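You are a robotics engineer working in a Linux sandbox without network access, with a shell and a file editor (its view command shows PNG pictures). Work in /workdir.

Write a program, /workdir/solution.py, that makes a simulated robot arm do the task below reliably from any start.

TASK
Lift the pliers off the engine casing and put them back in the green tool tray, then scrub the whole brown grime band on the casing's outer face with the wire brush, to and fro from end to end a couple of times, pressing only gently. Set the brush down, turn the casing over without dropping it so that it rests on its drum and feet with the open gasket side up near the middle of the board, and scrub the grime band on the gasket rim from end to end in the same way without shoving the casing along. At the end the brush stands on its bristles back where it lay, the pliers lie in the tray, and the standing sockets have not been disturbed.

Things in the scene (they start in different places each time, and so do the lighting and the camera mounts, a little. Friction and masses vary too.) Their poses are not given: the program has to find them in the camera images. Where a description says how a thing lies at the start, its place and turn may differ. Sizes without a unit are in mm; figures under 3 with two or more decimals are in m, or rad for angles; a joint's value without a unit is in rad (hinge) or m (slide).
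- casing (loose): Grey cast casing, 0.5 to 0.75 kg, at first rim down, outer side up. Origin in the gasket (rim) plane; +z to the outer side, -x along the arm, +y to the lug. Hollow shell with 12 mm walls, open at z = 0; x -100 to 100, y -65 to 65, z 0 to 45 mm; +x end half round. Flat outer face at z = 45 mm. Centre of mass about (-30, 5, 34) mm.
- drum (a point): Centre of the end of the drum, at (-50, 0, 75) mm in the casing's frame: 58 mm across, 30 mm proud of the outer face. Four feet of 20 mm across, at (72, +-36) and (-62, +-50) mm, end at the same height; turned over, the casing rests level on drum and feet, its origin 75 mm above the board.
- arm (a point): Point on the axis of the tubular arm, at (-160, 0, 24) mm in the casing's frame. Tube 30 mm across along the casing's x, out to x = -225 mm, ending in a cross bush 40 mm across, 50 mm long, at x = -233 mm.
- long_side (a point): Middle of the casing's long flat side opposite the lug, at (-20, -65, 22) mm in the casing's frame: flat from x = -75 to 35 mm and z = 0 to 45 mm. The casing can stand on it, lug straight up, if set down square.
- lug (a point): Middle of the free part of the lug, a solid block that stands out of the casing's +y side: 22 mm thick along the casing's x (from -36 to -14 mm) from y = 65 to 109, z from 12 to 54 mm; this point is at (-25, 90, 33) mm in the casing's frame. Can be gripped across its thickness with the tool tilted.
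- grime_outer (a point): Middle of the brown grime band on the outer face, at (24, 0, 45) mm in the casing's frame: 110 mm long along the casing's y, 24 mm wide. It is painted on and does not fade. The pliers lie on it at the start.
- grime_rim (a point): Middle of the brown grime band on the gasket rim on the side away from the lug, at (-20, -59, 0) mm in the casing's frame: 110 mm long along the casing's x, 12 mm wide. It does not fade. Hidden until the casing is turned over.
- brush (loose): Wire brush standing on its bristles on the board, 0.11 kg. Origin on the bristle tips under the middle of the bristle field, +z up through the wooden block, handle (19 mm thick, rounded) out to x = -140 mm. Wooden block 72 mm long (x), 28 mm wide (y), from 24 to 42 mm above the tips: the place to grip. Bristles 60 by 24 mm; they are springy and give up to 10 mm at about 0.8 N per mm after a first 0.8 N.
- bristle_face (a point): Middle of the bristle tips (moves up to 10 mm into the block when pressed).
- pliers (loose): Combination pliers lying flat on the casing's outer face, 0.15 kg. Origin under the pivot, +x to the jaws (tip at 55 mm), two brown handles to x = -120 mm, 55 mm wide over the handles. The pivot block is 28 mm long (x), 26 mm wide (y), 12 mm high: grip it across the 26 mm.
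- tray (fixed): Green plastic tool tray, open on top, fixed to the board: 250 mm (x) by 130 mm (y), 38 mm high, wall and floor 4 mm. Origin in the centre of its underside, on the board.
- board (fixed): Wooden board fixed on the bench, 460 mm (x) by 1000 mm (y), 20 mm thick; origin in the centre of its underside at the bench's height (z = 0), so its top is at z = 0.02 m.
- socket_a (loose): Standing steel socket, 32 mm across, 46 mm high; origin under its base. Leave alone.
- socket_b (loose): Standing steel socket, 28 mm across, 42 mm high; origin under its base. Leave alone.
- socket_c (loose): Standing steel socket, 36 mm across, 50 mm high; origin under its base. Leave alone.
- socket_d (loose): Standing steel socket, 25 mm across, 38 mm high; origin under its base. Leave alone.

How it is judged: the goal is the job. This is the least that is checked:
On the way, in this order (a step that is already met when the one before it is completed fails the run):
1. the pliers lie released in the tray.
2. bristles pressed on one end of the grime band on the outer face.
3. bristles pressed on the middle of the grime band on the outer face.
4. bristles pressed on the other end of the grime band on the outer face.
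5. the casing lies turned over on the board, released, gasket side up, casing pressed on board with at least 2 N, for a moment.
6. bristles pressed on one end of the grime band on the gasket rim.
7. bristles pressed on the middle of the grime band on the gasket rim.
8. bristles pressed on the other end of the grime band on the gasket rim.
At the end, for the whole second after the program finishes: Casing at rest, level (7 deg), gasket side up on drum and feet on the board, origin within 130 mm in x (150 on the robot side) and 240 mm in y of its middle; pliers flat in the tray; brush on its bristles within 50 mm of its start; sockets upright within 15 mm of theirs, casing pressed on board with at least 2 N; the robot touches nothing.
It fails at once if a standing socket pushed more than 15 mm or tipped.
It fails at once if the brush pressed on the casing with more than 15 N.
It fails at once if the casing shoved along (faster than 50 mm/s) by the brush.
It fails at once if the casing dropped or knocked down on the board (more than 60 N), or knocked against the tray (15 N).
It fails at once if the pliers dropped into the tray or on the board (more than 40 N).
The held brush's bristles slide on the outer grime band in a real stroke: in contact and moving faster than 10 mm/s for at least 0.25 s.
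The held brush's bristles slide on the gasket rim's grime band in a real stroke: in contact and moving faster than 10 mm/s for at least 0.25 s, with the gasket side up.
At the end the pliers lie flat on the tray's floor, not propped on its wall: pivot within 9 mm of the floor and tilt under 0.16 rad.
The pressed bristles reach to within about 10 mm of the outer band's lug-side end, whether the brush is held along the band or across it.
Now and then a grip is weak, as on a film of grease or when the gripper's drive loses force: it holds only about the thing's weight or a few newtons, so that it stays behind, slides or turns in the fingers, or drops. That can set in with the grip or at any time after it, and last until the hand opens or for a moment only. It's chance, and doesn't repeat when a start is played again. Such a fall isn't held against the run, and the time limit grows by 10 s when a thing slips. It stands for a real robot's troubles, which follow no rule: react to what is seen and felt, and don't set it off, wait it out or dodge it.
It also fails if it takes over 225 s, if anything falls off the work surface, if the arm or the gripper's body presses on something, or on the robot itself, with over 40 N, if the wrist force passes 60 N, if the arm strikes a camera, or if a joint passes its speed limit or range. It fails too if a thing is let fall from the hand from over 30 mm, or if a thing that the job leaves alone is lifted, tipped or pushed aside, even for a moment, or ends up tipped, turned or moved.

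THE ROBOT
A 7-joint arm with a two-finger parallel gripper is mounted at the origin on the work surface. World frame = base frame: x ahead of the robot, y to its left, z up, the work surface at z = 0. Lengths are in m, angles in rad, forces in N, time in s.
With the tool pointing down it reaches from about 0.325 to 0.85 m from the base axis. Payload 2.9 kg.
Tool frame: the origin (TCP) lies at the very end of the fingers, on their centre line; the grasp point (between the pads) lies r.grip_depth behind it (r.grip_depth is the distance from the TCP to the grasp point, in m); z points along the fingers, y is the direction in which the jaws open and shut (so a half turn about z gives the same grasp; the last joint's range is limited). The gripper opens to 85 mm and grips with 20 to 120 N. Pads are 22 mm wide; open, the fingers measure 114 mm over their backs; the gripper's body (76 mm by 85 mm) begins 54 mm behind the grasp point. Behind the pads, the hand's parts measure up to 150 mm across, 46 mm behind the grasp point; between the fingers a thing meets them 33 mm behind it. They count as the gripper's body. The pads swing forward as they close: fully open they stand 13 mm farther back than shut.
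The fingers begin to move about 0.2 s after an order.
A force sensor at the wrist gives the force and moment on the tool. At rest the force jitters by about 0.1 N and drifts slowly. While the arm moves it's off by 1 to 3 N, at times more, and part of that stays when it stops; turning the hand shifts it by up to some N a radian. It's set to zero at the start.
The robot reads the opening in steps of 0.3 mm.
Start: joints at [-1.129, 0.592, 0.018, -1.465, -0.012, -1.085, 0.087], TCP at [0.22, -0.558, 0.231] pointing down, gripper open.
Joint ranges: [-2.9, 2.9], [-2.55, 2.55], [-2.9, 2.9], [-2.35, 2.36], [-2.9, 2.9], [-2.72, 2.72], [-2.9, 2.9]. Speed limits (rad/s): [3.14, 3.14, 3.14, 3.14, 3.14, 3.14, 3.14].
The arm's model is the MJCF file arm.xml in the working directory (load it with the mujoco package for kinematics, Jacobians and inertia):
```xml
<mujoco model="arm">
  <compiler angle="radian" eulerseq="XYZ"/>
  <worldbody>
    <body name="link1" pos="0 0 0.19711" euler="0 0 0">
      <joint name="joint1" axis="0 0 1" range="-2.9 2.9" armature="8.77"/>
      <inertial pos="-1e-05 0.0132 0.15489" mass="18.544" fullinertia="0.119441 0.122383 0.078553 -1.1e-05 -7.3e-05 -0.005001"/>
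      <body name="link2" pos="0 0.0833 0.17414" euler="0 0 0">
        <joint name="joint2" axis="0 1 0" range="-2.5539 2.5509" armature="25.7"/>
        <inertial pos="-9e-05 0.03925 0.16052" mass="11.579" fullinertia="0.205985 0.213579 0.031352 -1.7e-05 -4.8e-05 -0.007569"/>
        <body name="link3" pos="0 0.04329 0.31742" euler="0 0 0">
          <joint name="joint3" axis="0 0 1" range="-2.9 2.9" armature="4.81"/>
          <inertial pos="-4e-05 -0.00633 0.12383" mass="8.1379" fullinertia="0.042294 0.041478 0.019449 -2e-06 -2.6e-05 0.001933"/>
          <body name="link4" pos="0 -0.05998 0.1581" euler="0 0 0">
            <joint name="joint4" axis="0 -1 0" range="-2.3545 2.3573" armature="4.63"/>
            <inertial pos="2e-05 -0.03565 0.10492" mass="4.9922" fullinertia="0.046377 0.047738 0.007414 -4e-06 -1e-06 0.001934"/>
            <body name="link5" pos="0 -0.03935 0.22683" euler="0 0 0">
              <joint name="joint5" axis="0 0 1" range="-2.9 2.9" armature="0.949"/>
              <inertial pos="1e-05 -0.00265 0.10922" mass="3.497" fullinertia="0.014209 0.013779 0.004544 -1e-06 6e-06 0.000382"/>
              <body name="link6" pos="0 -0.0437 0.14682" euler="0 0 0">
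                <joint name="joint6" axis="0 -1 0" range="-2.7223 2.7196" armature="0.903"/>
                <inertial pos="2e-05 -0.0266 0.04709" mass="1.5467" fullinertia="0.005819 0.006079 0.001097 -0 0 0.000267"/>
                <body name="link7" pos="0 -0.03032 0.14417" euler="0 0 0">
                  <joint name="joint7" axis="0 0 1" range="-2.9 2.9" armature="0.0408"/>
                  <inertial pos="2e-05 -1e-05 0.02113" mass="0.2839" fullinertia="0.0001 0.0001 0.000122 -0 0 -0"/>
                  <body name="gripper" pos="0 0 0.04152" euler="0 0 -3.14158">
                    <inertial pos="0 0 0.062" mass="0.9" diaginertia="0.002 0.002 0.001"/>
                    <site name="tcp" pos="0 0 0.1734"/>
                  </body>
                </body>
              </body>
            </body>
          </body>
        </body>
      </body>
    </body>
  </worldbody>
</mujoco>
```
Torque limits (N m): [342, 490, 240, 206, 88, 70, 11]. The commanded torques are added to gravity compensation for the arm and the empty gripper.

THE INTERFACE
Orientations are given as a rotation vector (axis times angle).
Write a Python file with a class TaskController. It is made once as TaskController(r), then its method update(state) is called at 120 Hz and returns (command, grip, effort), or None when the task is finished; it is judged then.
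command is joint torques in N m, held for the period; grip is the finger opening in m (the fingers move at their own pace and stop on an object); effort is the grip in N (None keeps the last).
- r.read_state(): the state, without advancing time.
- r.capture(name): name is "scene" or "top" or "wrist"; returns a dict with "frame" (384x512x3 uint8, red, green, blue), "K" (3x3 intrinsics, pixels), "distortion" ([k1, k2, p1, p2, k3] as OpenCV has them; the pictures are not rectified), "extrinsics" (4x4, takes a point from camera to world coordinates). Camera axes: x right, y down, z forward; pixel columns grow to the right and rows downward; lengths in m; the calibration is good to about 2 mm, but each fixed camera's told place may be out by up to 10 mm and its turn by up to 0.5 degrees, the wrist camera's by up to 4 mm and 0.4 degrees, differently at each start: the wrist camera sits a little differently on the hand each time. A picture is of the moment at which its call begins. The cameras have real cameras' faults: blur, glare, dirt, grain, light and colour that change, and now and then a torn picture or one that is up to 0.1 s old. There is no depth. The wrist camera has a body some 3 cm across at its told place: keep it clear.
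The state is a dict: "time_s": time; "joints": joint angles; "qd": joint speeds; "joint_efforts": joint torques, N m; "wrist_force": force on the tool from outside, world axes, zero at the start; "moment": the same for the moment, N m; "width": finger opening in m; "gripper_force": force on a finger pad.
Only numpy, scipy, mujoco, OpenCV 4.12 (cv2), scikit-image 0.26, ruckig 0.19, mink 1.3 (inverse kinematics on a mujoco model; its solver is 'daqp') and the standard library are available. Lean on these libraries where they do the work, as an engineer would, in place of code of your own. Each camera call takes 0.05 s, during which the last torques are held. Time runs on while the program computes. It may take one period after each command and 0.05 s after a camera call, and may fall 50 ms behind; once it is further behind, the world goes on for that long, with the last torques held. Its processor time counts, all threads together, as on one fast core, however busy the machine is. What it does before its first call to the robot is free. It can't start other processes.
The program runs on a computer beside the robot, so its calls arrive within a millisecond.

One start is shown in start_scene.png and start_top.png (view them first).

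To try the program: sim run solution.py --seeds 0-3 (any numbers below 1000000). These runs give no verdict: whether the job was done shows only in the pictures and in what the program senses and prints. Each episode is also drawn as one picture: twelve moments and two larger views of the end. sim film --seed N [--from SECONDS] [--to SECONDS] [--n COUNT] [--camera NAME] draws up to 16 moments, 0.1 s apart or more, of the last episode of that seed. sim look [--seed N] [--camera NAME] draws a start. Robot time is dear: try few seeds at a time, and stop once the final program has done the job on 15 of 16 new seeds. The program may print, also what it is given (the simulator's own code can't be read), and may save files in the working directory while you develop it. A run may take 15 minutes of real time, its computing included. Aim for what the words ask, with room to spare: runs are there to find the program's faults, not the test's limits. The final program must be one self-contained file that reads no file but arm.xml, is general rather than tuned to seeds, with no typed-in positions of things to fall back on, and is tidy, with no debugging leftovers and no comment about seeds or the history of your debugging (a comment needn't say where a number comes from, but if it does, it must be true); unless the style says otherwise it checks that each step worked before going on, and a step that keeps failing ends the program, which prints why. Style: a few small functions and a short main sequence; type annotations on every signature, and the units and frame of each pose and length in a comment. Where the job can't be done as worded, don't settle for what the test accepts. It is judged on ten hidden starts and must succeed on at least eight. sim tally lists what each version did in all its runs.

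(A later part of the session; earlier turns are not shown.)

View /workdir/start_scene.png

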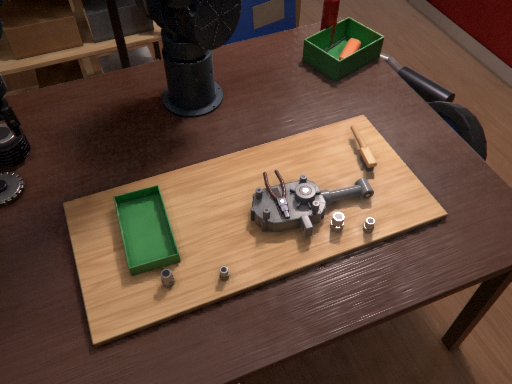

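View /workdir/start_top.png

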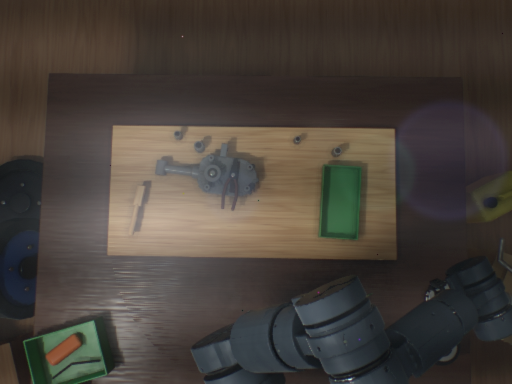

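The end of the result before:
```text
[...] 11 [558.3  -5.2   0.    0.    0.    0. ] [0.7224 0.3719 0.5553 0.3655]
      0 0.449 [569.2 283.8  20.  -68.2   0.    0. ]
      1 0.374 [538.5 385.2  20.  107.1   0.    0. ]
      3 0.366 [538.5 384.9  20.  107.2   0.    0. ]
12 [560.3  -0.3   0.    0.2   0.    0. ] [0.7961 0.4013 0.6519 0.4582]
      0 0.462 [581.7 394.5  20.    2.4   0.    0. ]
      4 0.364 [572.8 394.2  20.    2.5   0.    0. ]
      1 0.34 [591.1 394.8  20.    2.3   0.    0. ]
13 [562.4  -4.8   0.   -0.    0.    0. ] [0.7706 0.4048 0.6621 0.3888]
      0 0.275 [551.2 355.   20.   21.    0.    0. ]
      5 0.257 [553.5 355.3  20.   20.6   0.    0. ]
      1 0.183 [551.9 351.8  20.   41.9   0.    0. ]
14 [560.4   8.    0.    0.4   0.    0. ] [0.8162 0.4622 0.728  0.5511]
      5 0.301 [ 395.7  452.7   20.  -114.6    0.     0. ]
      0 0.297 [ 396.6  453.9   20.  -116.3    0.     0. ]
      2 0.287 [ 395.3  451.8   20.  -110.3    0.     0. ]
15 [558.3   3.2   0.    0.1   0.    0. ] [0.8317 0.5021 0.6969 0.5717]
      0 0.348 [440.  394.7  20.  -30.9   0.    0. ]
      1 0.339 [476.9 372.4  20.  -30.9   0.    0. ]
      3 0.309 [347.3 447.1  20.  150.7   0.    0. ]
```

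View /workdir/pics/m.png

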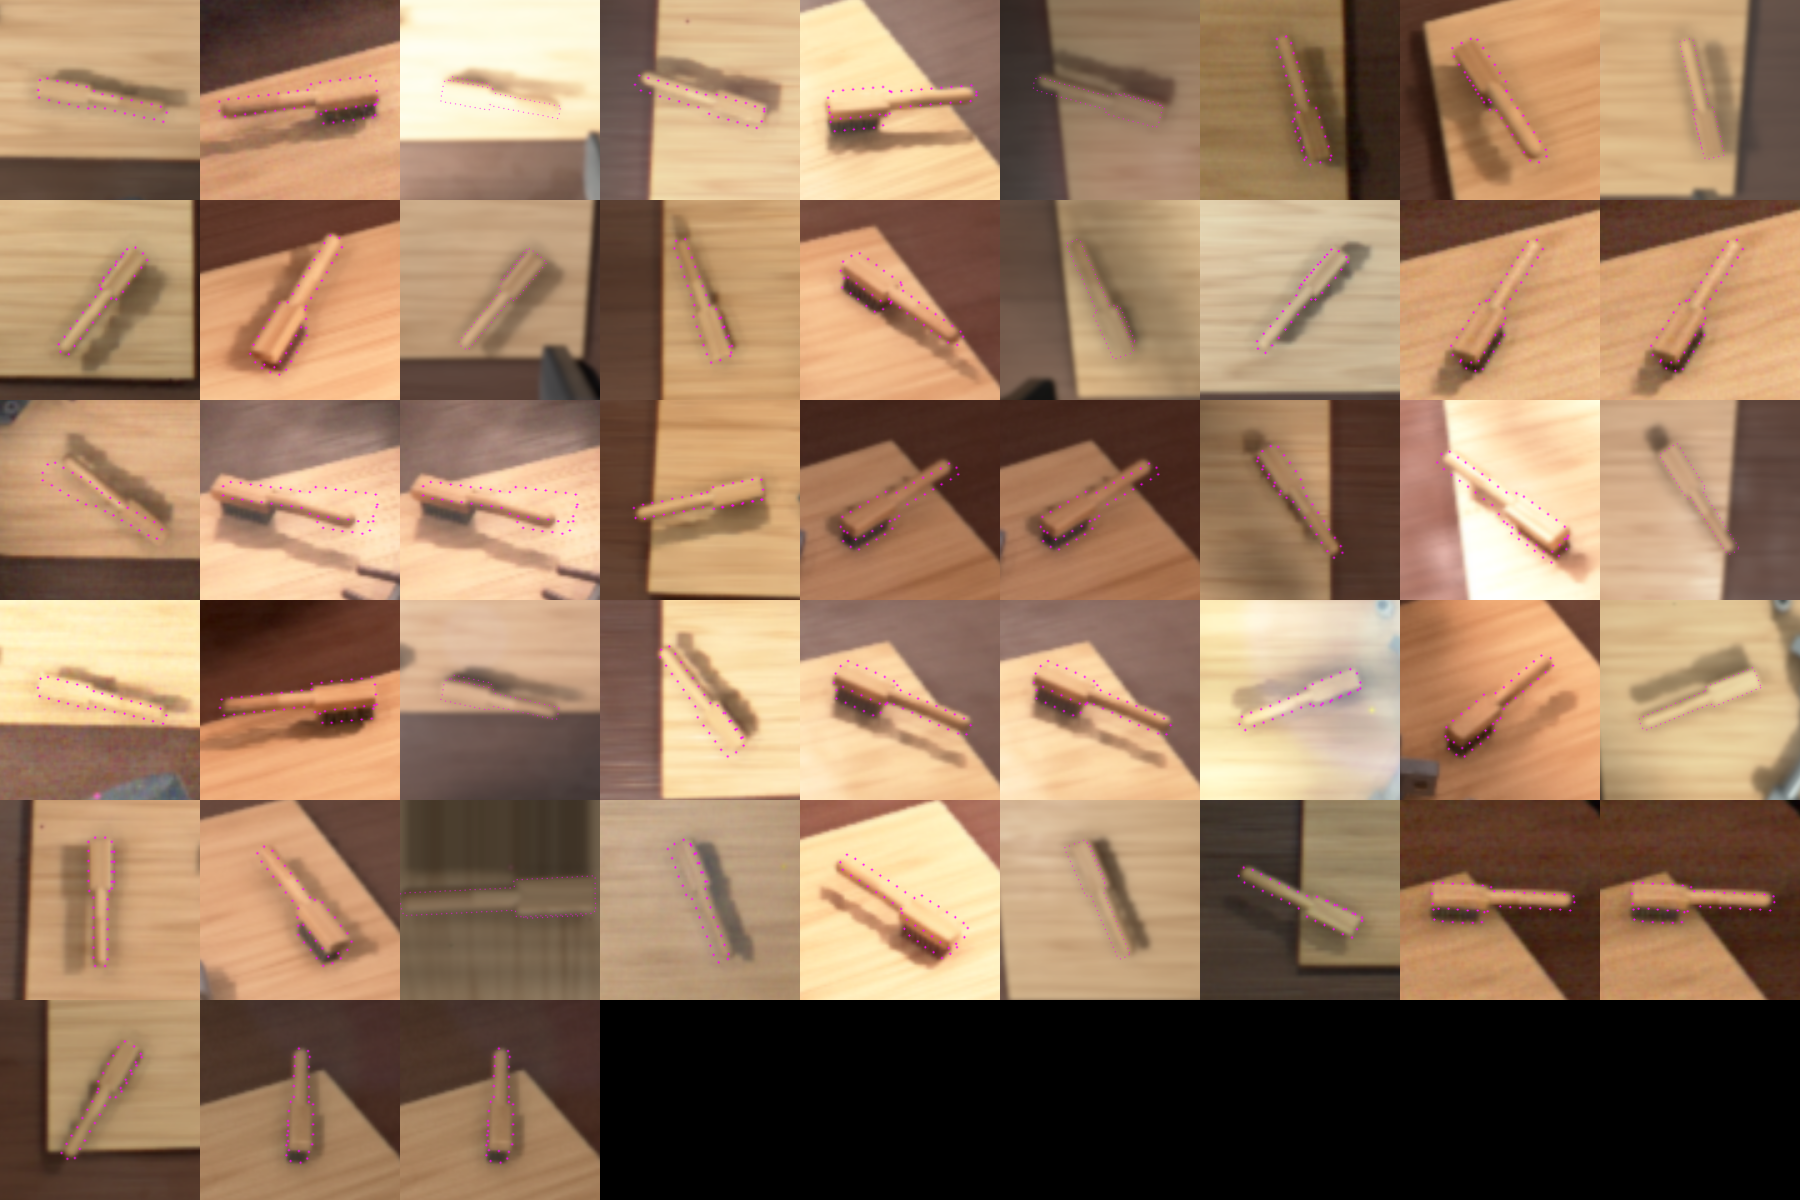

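```bash
cd /workdir; PYTHONPATH=dev python - <<'E'
from ed import ed
ed('src/20_vision.py',
'mounts: dict[str, Frame]) -> None:','mounts: dict[str, Frame], hand_open: bool = True) -> None:',
'self.image[:PALM_ROW]','self.image[:PALM_ROW if hand_open else FINGER_ROW]',
'''FLAT = np.array([1.0, 1, 0, 0, 0, 1])  # freedoms (world x, y, z and turns about them) of a thing at rest
''','''# Freedoms of a fit: shifts along the thing's heading, to its left and upward, then turns about those axes.
FLAT = np.array([1.0, 1, 0, 0, 0, 1])
ROLLING = np.array([0.2, 1, 1, 1, 0, 0.1])
PITCHING = np.array([1.0, 0.2, 1, 0, 1, 0.1])
''','normals: Array, centre: Array)','normals: Array, pivot: Frame)','(about its centre)','(in the frame `pivot`)',
'''    world = pull @ eye[:3, :3].T
    return np.c_[world, np.cross(points - centre, world)], ''','''    push, lever = pull @ eye[:3, :3].T @ pivot[:3, :3], apply(np.linalg.inv(pivot), points)
    return np.c_[push, np.cross(lever, push)], ''',
'centre, profiles, rates = apply(where, middle), [], []','pivot, profiles, rates = frame(apply(where, middle), heading(where)), [], []','normals, centre)','normals, pivot)','frame(centre) @ thing @ frame(-centre)','pivot @ thing @ np.linalg.inv(pivot)')
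ed('src/30_arm.py','''        self.coulomb = np.array([22.0, 42, 16, 16, 5.5, 6.5, 0.8])  # N m, adapted while moving
''','','''        learnt = 1.0 * DT * sliding * self.integral * (np.abs(self.speeds) > 0.02)
        self.coulomb += learnt
        self.integral -= sliding * learnt
''','','self.coulomb','self.COULOMB','    VISCOUS =','    COULOMB = np.array([23.0, 44, 15.8, 16.5, 5.8, 7, 0.81])  # N m\n    VISCOUS =')
E
cat > src/35_hand.py <<'E'
# ---------------------------------------------------------------- handling

OPEN = 0.085  # m, widest opening of the fingers


def backed(pose: Pose, distance: float) -> Pose:
    """The pose `distance` (m) back along the fingers."""
    return np.r_[apply(tool_frame(pose), (0, 0, -distance)), pose[3:]]


def at_height(pose: Pose, height: float) -> Pose:
    return np.r_[pose[:2], height, pose[3:]]


def handiest(frames: Sequence[Frame], near: Pose) -> Pose:
    """Of equally good tool frames, the one that needs least turning and spares the last joint."""
    def cost(pose: Pose) -> float:
        twist = abs(pose[3] - neutral_yaw(pose))
        return abs(pose[3] - near[3]) + 0.5 * twist + 100 * max(twist - 2.3, 0)
    return min(map(tool_pose, frames), key=cost)


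def from_above(where: Frame, point: Sequence[float]) -> list[Frame]:
    """Both tool frames that point down a thing's z axis, jaws along its y, with the TCP at its `point` (m)."""
    return [where @ frame(point, yaw, roll=np.pi) for yaw in (0, np.pi)]


def jolt(arm: Arm, limit: float) -> Callable[[], bool]:
    """A test for the wrist force having changed by more than `limit` (N) from now."""
    before = arm.wrench(12)[:3]
    return lambda: bool(np.linalg.norm(arm.wrench(4)[:3] - before) > limit)


def travel(arm: Arm, goal: Pose, height: float) -> Steps:
    """Move the empty hand to goal, going sideways only with the TCP above the world `height` (m)."""
    for pose in (at_height(arm.pose, max(arm.pose[2], height)), at_height(goal, max(goal[2], height)), goal):
        if np.abs(pose - arm.pose).max() > 1e-3:
            yield from arm.move(pose)


def fingers(arm: Arm, opening: float) -> Steps:
    """Order an opening (m) and wait for the fingers to stop."""
    arm.opening = opening
    yield from arm.wait(0.25)
    for _ in range(20):
        before = arm.state["width"]
        yield from arm.wait(0.1)
        if abs(arm.state["width"] - before) < 5e-4:
            return


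def grasp(arm: Arm, pose: Pose, size: float, effort: float, height: float) -> Steps:
    """Travel above `height` (m), come in along the fingers and grip something `size` (m) thick."""
    arm.opening, arm.effort = size + 0.024, 30.0
    yield from travel(arm, backed(pose, 0.05), height)
    if (yield from arm.move(pose, 0.06, stop=jolt(arm, 6.0))):
        raise Setback("the fingers met something on their way in")
    yield from fingers(arm, 0.0)
    if abs(arm.state["width"] - size) > 0.004:
        raise Setback(f"the fingers closed to {arm.state['width'] * 1000:.0f} mm, not {size * 1000:.0f} mm")
    arm.effort, arm.held = effort, arm.state["width"]
    yield from arm.wait(0.3)


def carry(arm: Arm, poses: Array, speed: float = 0.3, turn: float = 1.6, limit: float = 8.0) -> Steps:
    """Move what is held along poses. True if a force of over `limit` (N) stopped it."""
    jolted = jolt(arm, limit)
    stopped = yield from arm.follow(poses, speed, turn, lambda: jolted() or not arm.holding())
    if not arm.holding():
        raise Setback("it slipped out of the fingers")
    return stopped


def lower(arm: Arm, floor: float, force: float, speed: float = 0.012) -> Steps:
    """Go down, at most to the TCP height `floor` (m), until it bears `force` (N) more. True if it does."""
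    yield from arm.wait(0.2)
    before = arm.wrench(12)[2]
    return (yield from arm.move(at_height(arm.pose, floor), speed, stop=lambda: arm.wrench(3)[2] - before > force))


def release(arm: Arm, distance: float = 0.06) -> Steps:
    """Let go and draw back by `distance` (m) along the fingers."""
    arm.held = None
    yield from fingers(arm, min(max(arm.state["width"], 0.022) + 0.022, OPEN))
    yield from arm.move(backed(arm.pose, distance), 0.25)
    arm.opening = OPEN


E
PYTHONPATH=dev python - <<'E'
from ed import ed
ed('src/30_arm.py','''        self.wrenches: deque''','''        self.held: float | None = None  # m, the opening at which the present grip closed
        self.wrenches: deque''','''    def tool(self)''','''    def holding(self) -> bool:
        return self.held is not None and self.state["width"] > 0.4 * self.held

    def tool(self)''')
E
cat > src/40_cell.py <<'E'
# ---------------------------------------------------------------- looking

QUARTER = np.pi / 2
CASING_MIDDLE = np.array([-0.06, 0.0, 0.035])  # m, casing frame: the point it is turned about


class Cell:
    """The robot and what it knows of the scene; each thing is a Frame."""

    def __init__(self, robot: Any) -> None:
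        self.robot, self.arm = robot, Arm(robot.read_state())
        self.mounts = {camera: np.eye(4) for camera in CAMERA_DOUBT}
        self.wrist_camera = np.linalg.inv(self.arm.tool()) @ robot.capture("wrist")["extrinsics"]  # tool frame
        self.board = self.tray = self.casing = self.pliers = self.brush = self.brush_home = None
        self.sockets: list[Frame] = []
        self.scrubbed: set[str] = set()

    def things(self, *shapes: Shape) -> list[tuple[Shape, Frame]]:
        known = [(TRAY, self.tray), (CASING, self.casing), (PLIERS, self.pliers), (BRUSH, self.brush)]
        known += [(SOCKET, socket) for socket in self.sockets]
        return [(shape, where) for shape, where in known if shape in shapes and where is not None]

    def cloud(self, *shapes: Shape) -> Array:
        return np.concatenate([apply(where, shape.cloud) for shape, where in self.things(*shapes)])

    def clear_height(self) -> float:
        """World height (m) above which the fingertips pass over everything."""
        return float(self.cloud(CASING, PLIERS, BRUSH)[:, 2].max() + 0.03) if self.casing is not None else 0.2

    def on_board(self) -> Array:
        return over(BOARD, self.board, MAP, -0.01)


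def snap(cell: Cell, camera: str = "wrist") -> Steps:
    if not cell.arm.parked:
        yield from cell.arm.park()
    shots = [cell.robot.capture(camera) for _ in range(3)]
    return View(camera, shots, cell.mounts, cell.arm.state["width"] > 0.08)


def look_at(cell: Cell, target: Array, yaw: float, distance: float, aside: float = 0.0) -> Steps:
    """A wrist view of a world point from `distance` (m); `aside` = +-1 slants it 33 degrees along the jaws."""
    arm = cell.arm
    arm.opening = OPEN
    for share in (1.0, 0.7, 0.4, 0.0):
        pose = np.array([0, 0, 0, yaw, 0, 0.18 * aside * share])
        ray = distance * np.array([-0.42 * aside * share, -0.2, 1])
        pose[:3] = target - apply(tool_frame(pose) @ cell.wrist_camera, ray)
        pose[:2] *= np.clip(np.hypot(*pose[:2]), 0.36, 0.8) / np.hypot(*pose[:2])
        pose[2] = max(pose[2], cell.clear_height())
        pose[3] = np.clip(yaw, neutral_yaw(pose) - 2.55, neutral_yaw(pose) + 2.55)
        if arm.kin.solve(line(arm.pose, pose), arm.joints) is not None:
            break
    yield from travel(arm, pose, cell.clear_height())
    return (yield from snap(cell))


def nearest_yaw(cell: Cell, target: Array, yaw: float) -> float:
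    """`yaw` or its opposite, whichever is handier over a world point (m)."""
    return handiest(from_above(frame(target, yaw), (0, 0, 0)), cell.arm.pose)[3]


def overview(cell: Cell) -> Steps:
    """Three wrist views that cover the board."""
    views = []
    for offset in np.array([-0.28, 0, 0.28]) * (1 if cell.arm.pose[1] < 0 else -1):
        views.append((yield from look_at(cell, cell.board[:3, 3] + (0.04, offset, BOARD_Z), 0.0, 0.61)))
    return views


def trusted(shape: Shape, found: Sighting, least: float = 0.18) -> Frame:
    if found.score < least:
        raise Setback(f"the {shape.name} cannot be made out in the pictures")
    return found.where


def away_from(points: Array, distance: float) -> Array:
    """The map cells farther than `distance` (m) from all of the world points, seen from above."""
    return clearance_map(points) > distance


def cells(points: Array) -> tuple[Array, Array]:
    index = np.clip(np.rint((points[..., :2] - MAP[0, 0, :2]) / CELL).astype(int), 0, np.array(MAP.shape[:2]) - 1)
    return index[..., 0], index[..., 1]


def clearance_map(points: Array) -> Array:
    """Level distance (m) from each map cell to the nearest of the world points."""
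    free = np.ones(MAP.shape[:2], np.uint8)
    free[cells(points)] = 0
    return cv2.distanceTransform(free, cv2.DIST_L2, 5) * CELL


def register(cell: Cell, fixed: list[View], wrist: list[View]) -> None:
    """Place the board by the wrist camera, then correct the fixed cameras so that they agree."""
    cell.board = trusted(BOARD, fit(BOARD, cell.board, wrist, 0.015))
    fit(BOARD, cell.board, fixed, freedom=0 * FREE, cameras=("top", "scene"))


def survey(cell: Cell) -> Steps:
    """Find everything. Two close views of the casing, half a turn apart, calibrate the wrist camera."""
    fixed = [(yield from snap(cell, "top")), (yield from snap(cell, "scene"))]
    cell.board = search(BOARD, [np.eye(4)], fixed, np.ones(MAP.shape[:2], bool), 1).where
    wide = yield from overview(cell)
    register(cell, fixed, wide)
    cell.casing = trusted(CASING, search(CASING, [CASING.resting()], fixed + wide, cell.on_board()))
    middle = apply(cell.casing, CASING_MIDDLE)
    yaw = nearest_yaw(cell, middle, heading(cell.casing) + QUARTER)
    close = [(yield from look_at(cell, middle, yaw, 0.32)),
             (yield from look_at(cell, middle, yaw - np.pi * np.sign(yaw - neutral_yaw(middle)), 0.32))]
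    cell.casing = trusted(CASING, fit(CASING, cell.casing, close + wide, 0.005, cameras=("wrist",)))
    register(cell, fixed, wide)
    views = fixed + wide + close
    cell.tray = trusted(TRAY, search(TRAY, [TRAY.resting()], views, cell.on_board(), 1))
    on_casing = over(CASING, cell.casing, MAP, 0)
    rough = trusted(PLIERS, search(PLIERS, [PLIERS.resting(floor=BOARD_Z + 0.045)], views, on_casing))
    cell.pliers = fit(PLIERS, rough, close, 0.002, rounds=2).where
    area = cell.on_board() & away_from(cell.cloud(CASING, TRAY), 0.02)
    cell.sockets = [fit(SOCKET, guess, views, 0.003, rounds=1).where
                    for guess in islice(candidates(SOCKET, SOCKET.resting(), views, area, 1), 4)]
    for view in views:
        view.single_out_brush(cell.board, cell.things(CASING, TRAY, PLIERS, SOCKET))
    cell.brush = search(BRUSH, [BRUSH.resting()], views, area, 5).where


def find_casing(cell: Cell) -> Steps:
    """Find the casing again, whichever way up it lies, near where it should be."""
    views = [(yield from snap(cell))]
    middle = apply(cell.casing, CASING_MIDDLE)
    yaw = nearest_yaw(cell, middle, heading(cell.casing) + QUARTER)
    views += [(yield from look_at(cell, middle, yaw, 0.34)), (yield from snap(cell, "scene"))]
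    rests = [CASING.resting(roll) for roll in (0, QUARTER, np.pi)]
    rough = search(CASING, rests, views, cell.on_board())
    cell.casing = trusted(CASING, fit(CASING, rough.where, views, 0.004))


def find_brush(cell: Cell) -> Steps:
    """Look at the brush from both sides, where its bristles show."""
    middle = apply(cell.brush, (-0.05, 0, 0.03))
    yaw = nearest_yaw(cell, middle, heading(cell.brush))
    first = np.sign(apply(np.linalg.inv(frame(middle, yaw)), cell.arm.pose[:3])[1] + 1e-9)
    views = [(yield from look_at(cell, middle, yaw, 0.28, -first)), (yield from look_at(cell, middle, yaw, 0.28, first)),
             (yield from snap(cell, "scene"))]
    for view in views:
        view.single_out_brush(cell.board, cell.things(CASING, TRAY, PLIERS, SOCKET))
    rough = search(BRUSH, [BRUSH.resting()], views, ~away_from(middle[None], 0.12), 4)
    cell.brush = trusted(BRUSH, fit(BRUSH, rough.where, views, 0.003), 0.12)
    if cell.brush_home is None:
        cell.brush_home = cell.brush


E
cat > src/50_jobs.py <<'E'
# ---------------------------------------------------------------- pliers and brush

TRAY_FLOOR = BOARD_Z + 0.004  # m, world height
PLIERS_GRIP = (0.0, 0.0, 0.001)  # m, the TCP in the pliers' frame
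BRUSH_GRIP = (-0.012, 0.0, 0.02)  # m, the TCP in the brush's frame
PRESS, BRISTLE_RATE = 3.5, 800.0  # N, N/m
STROKE, STROKE_SPEED, STROKES = 0.048, 0.045, 4  # m each way from the band's middle, m/s, one-way strokes


class Band(NamedTuple):
    name: str
    where: Frame  # in the casing's frame: at the band's middle, x along it, z out of the surface


OUTER_BAND = Band("outer face", frame((0.024, 0, 0.045), QUARTER))
RIM_BAND = Band("gasket rim", frame((-0.02, -0.059, 0), roll=np.pi))


def ferry(cell: Cell, goal: Pose, height: float) -> Steps:
    """Lift what is held to the TCP `height` (m) and take it to above goal."""
    arm = cell.arm
    for pose in (arm.pose, goal):
        if (yield from carry(arm, line(arm.pose, at_height(pose, height)))):
            raise Setback("it met something on the way")


def set_down(arm: Arm, goal: Pose, force: float) -> Steps:
    """From above goal, lower what is held until it bears on something with `force` (N)."""
    yield from carry(arm, line(arm.pose, goal + 0.006 * UP), 0.1, limit=4.0)
    if not (yield from lower(arm, goal[2] - 0.012, force)):
        raise Setback("it did not touch down where it should")


def stow_pliers(cell: Cell) -> Steps:
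    arm = cell.arm
    grip = handiest(from_above(cell.pliers, PLIERS_GRIP), arm.pose)
    yield from grasp(arm, grip, 0.026, 70.0, cell.clear_height())
    hold = np.linalg.inv(cell.pliers) @ tool_frame(grip)
    places = [cell.tray @ frame(yaw=yaw) @ frame((0.0325, 0, 0.004)) for yaw in (0, np.pi)]
    goal = handiest([place @ hold for place in places], grip)
    yield from ferry(cell, goal, cell.clear_height() - 0.01)
    yield from set_down(arm, goal, 1.5)
    yield from release(arm)
    view = yield from look_at(cell, cell.tray[:3, 3], arm.pose[3], 0.33)
    cell.pliers = trusted(PLIERS, fit(PLIERS, tool_frame(goal) @ np.linalg.inv(hold), [view]))


def scrub(cell: Cell, band: Band, hold: Frame) -> Steps:
    """Stroke a band with the brush, in whose frame the tool is `hold`."""
    arm, surface = cell.arm, cell.casing @ band.where
    start = handiest([surface @ frame((-STROKE, 0, 0), yaw) @ hold for yaw in (0, np.pi)], arm.pose)
    along = np.r_[2 * STROKE * surface[:3, 0], 0, 0, 0]
    yield from ferry(cell, start, cell.clear_height() + 0.01)
    yield from carry(arm, line(arm.pose, start + 0.005 * UP), 0.05, limit=3.0)
    yield from arm.wait(0.3)
    unloaded = arm.wrench(20)[2]
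    yield from lower(arm, start[2] - 0.009, PRESS - 0.5)
    yield from arm.wait(0.2)
    for stroke in range(STROKES):
        press = arm.wrench(20)[2] - unloaded
        print("press", round(press, 2), round((arm.pose[2] - start[2]) * 1000, 2))
        trim = np.clip((press - PRESS) / BRISTLE_RATE, -0.001, 0.003) * 0.7
        if (yield from carry(arm, line(arm.pose, arm.pose + along * (-1) ** stroke + trim * UP), STROKE_SPEED)):
            raise Setback("the brush caught on something")
    cell.scrubbed.add(band.name)


def brush_band(cell: Cell, band: Band) -> Steps:
    arm = cell.arm
    yield from find_brush(cell)
    grip = handiest(from_above(cell.brush, BRUSH_GRIP), arm.pose)
    yield from grasp(arm, grip, 0.028, 70.0, cell.clear_height())
    hold = np.linalg.inv(cell.brush) @ tool_frame(grip)
    if band.name not in cell.scrubbed:
        yield from scrub(cell, band, hold)
    home = tool_pose(cell.brush_home @ hold)
    yield from ferry(cell, home, cell.clear_height() + 0.01)
    yield from set_down(arm, home, 1.2)
    yield from release(arm)
    cell.brush = cell.brush_home


E
cat > src/60_casing.py <<'E'
# ---------------------------------------------------------------- turning the casing
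# A stance is (x, y, yaw, roll, lift): the world place of CASING_MIDDLE (m), the casing's heading and its
# roll about its x axis (rad; 0 rim down, pi/2 lug up, pi rim up) and its lowest point's height over the board (m).

LUG = np.array([-0.025, 0.09, 0.033])  # m, casing frame
HOVER = 0.007  # m, lift while the casing is rolled, so that a slip is hardly a fall
BODY_CENTRES = np.array([[0.06, 0, 0.035], [-0.07, 0, 0.035]])  # m, casing frame: must stay well on the board


def casing_frame(stance: Array) -> Frame:
    x, y, yaw, roll, lift = stance
    rest = CASING.resting(roll, BOARD_Z + lift)
    return frame((x, y, 0), yaw) @ frame(apply(rest, CASING_MIDDLE) * (-1, -1, 0)) @ rest


def stance_of(casing: Frame) -> Array:
    roll = wrap(np.arctan2(casing[2, 1], casing[2, 2]) - QUARTER) + QUARTER
    return np.r_[apply(casing, CASING_MIDDLE)[:2], heading(casing), roll, apply(casing, CASING.corners)[:, 2].min() - BOARD_Z]


def footprint(rolls: Sequence[float]) -> Array:
    """Ground covered at any of the rolls, as x + iy (m) from the stance's place at zero yaw."""
    points = np.concatenate([apply(casing_frame(np.array([0, 0, 0, roll, 0])), CASING.cloud) for roll in rolls])
    return np.unique((points[:, 0] + 1j * points[:, 1]).round(2))


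def room(clearance: Array, ground: Array, sites: Array) -> Array:
    """Least clearance (m) of a footprint at each site (x, y, yaw)."""
    points = sites[..., :1] + 1j * sites[..., 1:2] + ground * np.exp(1j * sites[..., 2:3])
    return clearance[cells(np.stack([points.real, points.imag], axis=-1))].min(axis=-1)


def turning_sites(cell: Cell, start: Array) -> list[tuple[Array, float]]:
    """Sites (x, y, yaw) near the board's middle with room to turn, best first, and the lift (m) to get there."""
    clearance = clearance_map(cell.cloud(TRAY, SOCKET, BRUSH))
    middle = cell.board[:2, 3]
    sites = np.array(list(product(middle[0] + np.arange(-0.12, 0.121, 0.02), middle[1] + np.arange(-0.15, 0.151, 0.03),
                                  start[2] + np.radians(np.arange(-165, 166, 15)))))
    sites = np.r_[sites, [start[:3]]]
    ahead = np.c_[np.cos(sites[:, 2]), np.sin(sites[:, 2])]
    offset = sites[:, :2] - CASING_MIDDLE[0] * ahead - middle  # of the casing's origin
    askew = np.abs(np.sin(sites[:, 2] - np.arctan2(sites[:, 1], sites[:, 0])))  # the wrist tilts best sideways
    fair = (np.abs(offset) < (0.095, 0.17)).all(axis=1) & (askew < 0.75)
    sites, offset, askew = sites[fair], offset[fair], askew[fair]
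    space = room(clearance, footprint(np.linspace(start[3], np.pi, 3)), sites)
    effort = np.hypot(*(sites[:, :2] - start[:2]).T) + 0.12 * np.abs(sites[:, 2] - start[2])
    merit = (np.minimum(space, 0.08) + 3 * np.minimum(space - 0.035, 0) - 0.04 * askew**2 - 0.1 * np.hypot(*offset.T)
             - 0.08 * effort + 0.02 * (effort == 0))
    best = np.argsort(-merit)[:150]
    sites, merit = sites[best], merit[best]
    way = room(clearance, footprint([start[3]]), np.linspace(start[:3], sites, 16))
    tight = (way[1:].min(axis=0) < np.minimum(way[0], 0.022)) | (way[0] < 0.01)
    merit += 0.5 * np.minimum(way[2:].min(axis=0), 0.04) - 0.04 * tight
    chosen: list[int] = []
    for index in np.argsort(-merit):
        if all(np.abs((sites[index] - sites[other]) / (0.05, 0.08, 0.3)).max() > 1 for other in chosen):
            chosen.append(index)
    return [(sites[index], 0.07 if tight[index] else 0.012) for index in chosen[:3]]


def lug_hold(cell: Cell, angle: float, side: int) -> Frame:
    """The tool in the casing's frame, leaning `angle` (rad) from +z to +y. On side -1 the camera faces the casing."""
    return frame(LUG, roll=-angle) @ frame((0, 0, 0.003 - cell.robot.grip_depth), side * QUARTER, roll=np.pi)


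def legs(start: Array, goal: Array, lift: float, hold: Frame) -> list[Array]:
    """Tool paths that lift the casing, take it to the goal's site at `lift` (m) and roll it just over the board."""
    stances = [start, np.r_[start[:4], HOVER], goal]
    if np.abs((goal[:3] - start[:3]) / (0.04, 0.04, 0.05)).max() > 1:
        stances = [start, np.r_[start[:4], lift], np.r_[goal[:3], start[3], lift], goal]
        if lift > 0.02:
            stances.insert(3, np.r_[goal[:3], start[3], 0.012])
    paths = []
    for first, last in pairwise(stances):
        count = 4 + int(np.abs((last - first) / (0.04, 0.04, 0.15, 0.1, 0.04)).max())
        paths.append(np.array([tool_pose(casing_frame(stance) @ hold) for stance in np.linspace(first, last, count)]))
    return paths


def plan_handling(cell: Cell) -> tuple[Frame, Array, float]:
    """A hold, goal stance and lift for the next quarter turn, or for moving to where that turn is possible."""
    start, obstacles = stance_of(cell.casing), cKDTree(cell.cloud(TRAY, SOCKET, BRUSH))
    roll = QUARTER * round(start[3] / QUARTER)
    sites = turning_sites(cell, start)
    turns = [(QUARTER, tilt, -1) for tilt in (45, 33, 55)] if roll < np.pi else []
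    shifts = [(0.0, tilt, side) for tilt in (10, 0, 25) for side in (-1, 1)]
    for (site, lift), (turn, tilt, side) in product(sites, turns + shifts):
        if not turn and np.allclose(site, start[:3]):
            continue
        hold, goal = lug_hold(cell, roll + np.radians(tilt), side), np.r_[site, roll + turn, HOVER]
        poses = np.concatenate(legs(start, goal, lift, hold))
        if min(obstacles.query(apply(tool_frame(pose), HAND.cloud), distance_upper_bound=0.02)[0].min()
               for pose in poses[::3]) < 0.014:
            continue
        entry = backed(poses[0], 0.05)
        poses = np.r_[line(cell.arm.pose, entry), [poses[0]], poses, line(poses[-1], backed(poses[-1], 0.08))]
        if cell.arm.kin.solve(poses, cell.arm.joints) is not None:
            return hold, goal, lift
    raise Setback("there is no way to take the casing by its lug")


def held_casing(cell: Cell, hold: Frame) -> Steps:
    """The tool in the casing's frame as now seen: `hold` itself unless the casing has moved in the fingers."""
    views = [(yield from snap(cell)), (yield from snap(cell, "scene"))]
    expected = tool_frame(cell.arm.pose) @ np.linalg.inv(hold)
    fits = [fit(CASING, expected @ frame(LUG, roll=slip) @ frame(-LUG), views, 0.008, ROLLING, rounds=2)
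            for slip in (0, -0.2, 0.2, -0.45, 0.45)]
    print("held", [(round(f.score, 2), (stance_of(f.where) - stance_of(expected)).round(4)) for f in fits[:1]], [round(f.score, 2) for f in fits])
    return hold


def handle_casing(cell: Cell) -> Steps:
    """Take the casing by its lug, give it a quarter turn or a better place, and set it down square."""
    arm = cell.arm
    yield from arm.park()
    hold, goal, lift = plan_handling(cell)
    print("plan", stance_of(cell.casing).round(3), goal.round(3), lift)
    yield from grasp(arm, tool_pose(cell.casing @ hold), 0.022, 120.0, cell.clear_height())
    for path in legs(stance_of(cell.casing), goal, lift, hold):
        if (yield from carry(arm, path, 0.15, 1.0, 20.0)):
            raise Setback("the casing met something")
    hold = yield from held_casing(cell, hold)
    z = arm.pose[2]
    if not (yield from lower(arm, arm.pose[2] - HOVER - 0.008, 5.0, 0.008)):
        raise Setback("the casing did not touch down")
    print("lowered", z - arm.pose[2])
    cell.casing = casing_frame(np.r_[goal[:4], 0])
    yield from release(arm, 0.08)


def turn_casing(cell: Cell) -> Steps:
    for _ in range(6):
        yield from find_casing(cell)
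        if cell.casing[2, 2] < -0.99 and (np.abs(cell.casing[:2, 3] - cell.board[:2, 3]) < (0.11, 0.2)).all():
            return
        yield from handle_casing(cell)
    raise Setback("the casing does not come to lie rim up")


E
cat > src/70_main.py <<'E'
# ---------------------------------------------------------------- main sequence

def insist(cell: Cell, name: str, step: Callable[[], Steps], tries: int = 1) -> Steps:
    """Run a step, clearing the hand and trying again after a setback. True if it worked."""
    for _ in range(tries):
        try:
            yield from step()
            print(f"{cell.arm.state['time_s']:5.1f} s  {name}: done")
            return True
        except Setback as setback:
            print(f"{cell.arm.state['time_s']:5.1f} s  {name}: {setback}")
    print(f"giving up: could not {name}")
    return False


def job(cell: Cell) -> Steps:
    steps = {"find the things": lambda: survey(cell),
             "put the pliers in the tray": lambda: stow_pliers(cell),
             "scrub the outer face": lambda: brush_band(cell, OUTER_BAND),
             "turn the casing over": lambda: turn_casing(cell),
             "scrub the gasket rim": lambda: brush_band(cell, RIM_BAND)}
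    for name, step in steps.items():
        if not (yield from insist(cell, name, step)):
            return


class TaskController:
    def __init__(self, r: Any) -> None:
        self.cell = Cell(r)
        self.steps = job(self.cell)

    def update(self, state: dict) -> tuple[Array, float, float] | None:
        arm = self.cell.arm
        arm.sense(state)
        try:
            next(self.steps)
        except StopIteration:
            return None
        return arm.torques(), arm.opening, arm.effort
E
PYTHONPATH=dev python - <<'E'
from ed import ed
ed('src/10_shapes.py','''(0, 24))])
''','''(0, 24))])
HAND = Shape("hand", dark=[box((-13, 13), (-38, 38), (-45, 0)), box((-20, 20), (-68, 68), (-115, -45)),
                           box((-38, 38), (-43, 43), (-175, -72)), box((49, 85), (2, 38), (-162, -126))])
''')
E
cat > dev/tail.py <<'E'


# ---- development logging
import pickle as _pk, traceback as _tb
np.set_printoptions(precision=4, suppress=True, linewidth=200)
_Base, _View, _trusted = TaskController, View.__init__, trusted
_pics, _log, _found = [], [], []
def _vi(self, camera, shots, mounts, hand_open=True):
    _View(self, camera, shots, mounts, hand_open)
    a, b, c = (s["frame"] for s in shots)
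    s = dict(shots[1], frame=np.maximum(np.minimum(a, b), np.minimum(np.maximum(a, b), c)), extrinsics=self.told)
    _pics.append((camera, [s] * 3, hand_open, _log[-1]['time_s'] if _log else 0))
View.__init__ = _vi
def trusted(shape, found, *a):
    w = found.where
    _found.append((shape.name, w, found.score, len(_pics)))
    if shape is not BOARD: print('    seen', shape.name, round(found.score, 2), np.r_[w[:3, 3] * 1e3, np.degrees(Rotation.from_matrix(w[:3, :3]).as_euler('ZYX'))].round(1), 'pic', len(_pics))
    return _trusted(shape, found, *a)
class TaskController(_Base):
    def update(self, st):
        try: out = super().update(st)
        except Exception: _tb.print_exc(); print(_tb.format_exc()); out = None
        a = self.cell.arm
        _log.append(dict(st, qr=a.joints, effort=a.effort, held=a.held or 0))
        if out is None:
            k = int(abs(_pics[0][1][0]['extrinsics'][0, 3]) * 1e6); print('KEY', k)
            _pk.dump((_log, _pics, _found, {k: v for k, v in vars(self.cell).items() if k not in ('robot', 'arm')}), open(f'data/r_{k}.pkl', 'wb'))
        return out
E
cat > dev/run.sh <<'E'
cd /workdir; cat src/*.py > solution.py; cat solution.py dev/tail.py $2 > dev/devsol.py
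sim run dev/devsol.py --seeds $1 > dev/last.txt; cat dev/last.txt >> dev/all.txt
awk '/^seed [0-9]+:/{s=$2+0} /KEY/{print "mv data/r_"$2".pkl data/r"s".pkl"}' dev/last.txt | sh
grep -v -e KEY -e printed: dev/last.txt | sed 's/(forces smoothed.*limit)//'
E
time sh dev/run.sh 0,3
```

```text
seed 0: ran (16.71 s, 1.66 s of it while the program computed)
  peaks : {'wrist_N': 11.22, 'joint_speed': 0.63}
        seen casing 0.34 [ 473.9  -14.8   20.  -174.3    0.     0. ] pic 5
        seen casing 0.37 [ 476.7  -15.5   20.  -174.5    0.     0. ] pic 7
        seen tray 0.48 [583.9 356.6  20.  171.    0.    0. ] pic 7
        seen pliers 0.41 [455.4 -34.4  65.  -81.8   0.    0. ] pic 7
     10.5 s  find the things: done
     15.4 s  put the pliers in the tray: it slipped out of the fingers
    giving up: could not put the pliers in the tray
seed 3: ran (17.89 s, 1.69 s of it while the program computed)
  peaks : {'wrist_N': 15.54, 'joint_speed': 0.63}
        seen casing 0.41 [447.5  44.6  20.  146.1   0.    0. ] pic 5
        seen casing 0.43 [447.6  43.1  20.  146.1   0.    0. ] pic 7
        seen tray 0.5 [618.2 304.2  20.   13.1   0.    0. ] pic 7
        seen pliers 0.48 [ 428.3   48.5   65.  -127.7    0.     0. ] pic 7
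     10.8 s  find the things: done
     16.6 s  put the pliers in the tray: it met something on the way
    giving up: could not put the pliers in the tray
seed 0 drawn, picture: /workdir/pics/film_32_0.png
seed 3 drawn, picture: /workdir/pics/film_32_3.png
2 run

real	0m17.698s
user	0m0.035s
sys	0m0.010s
```

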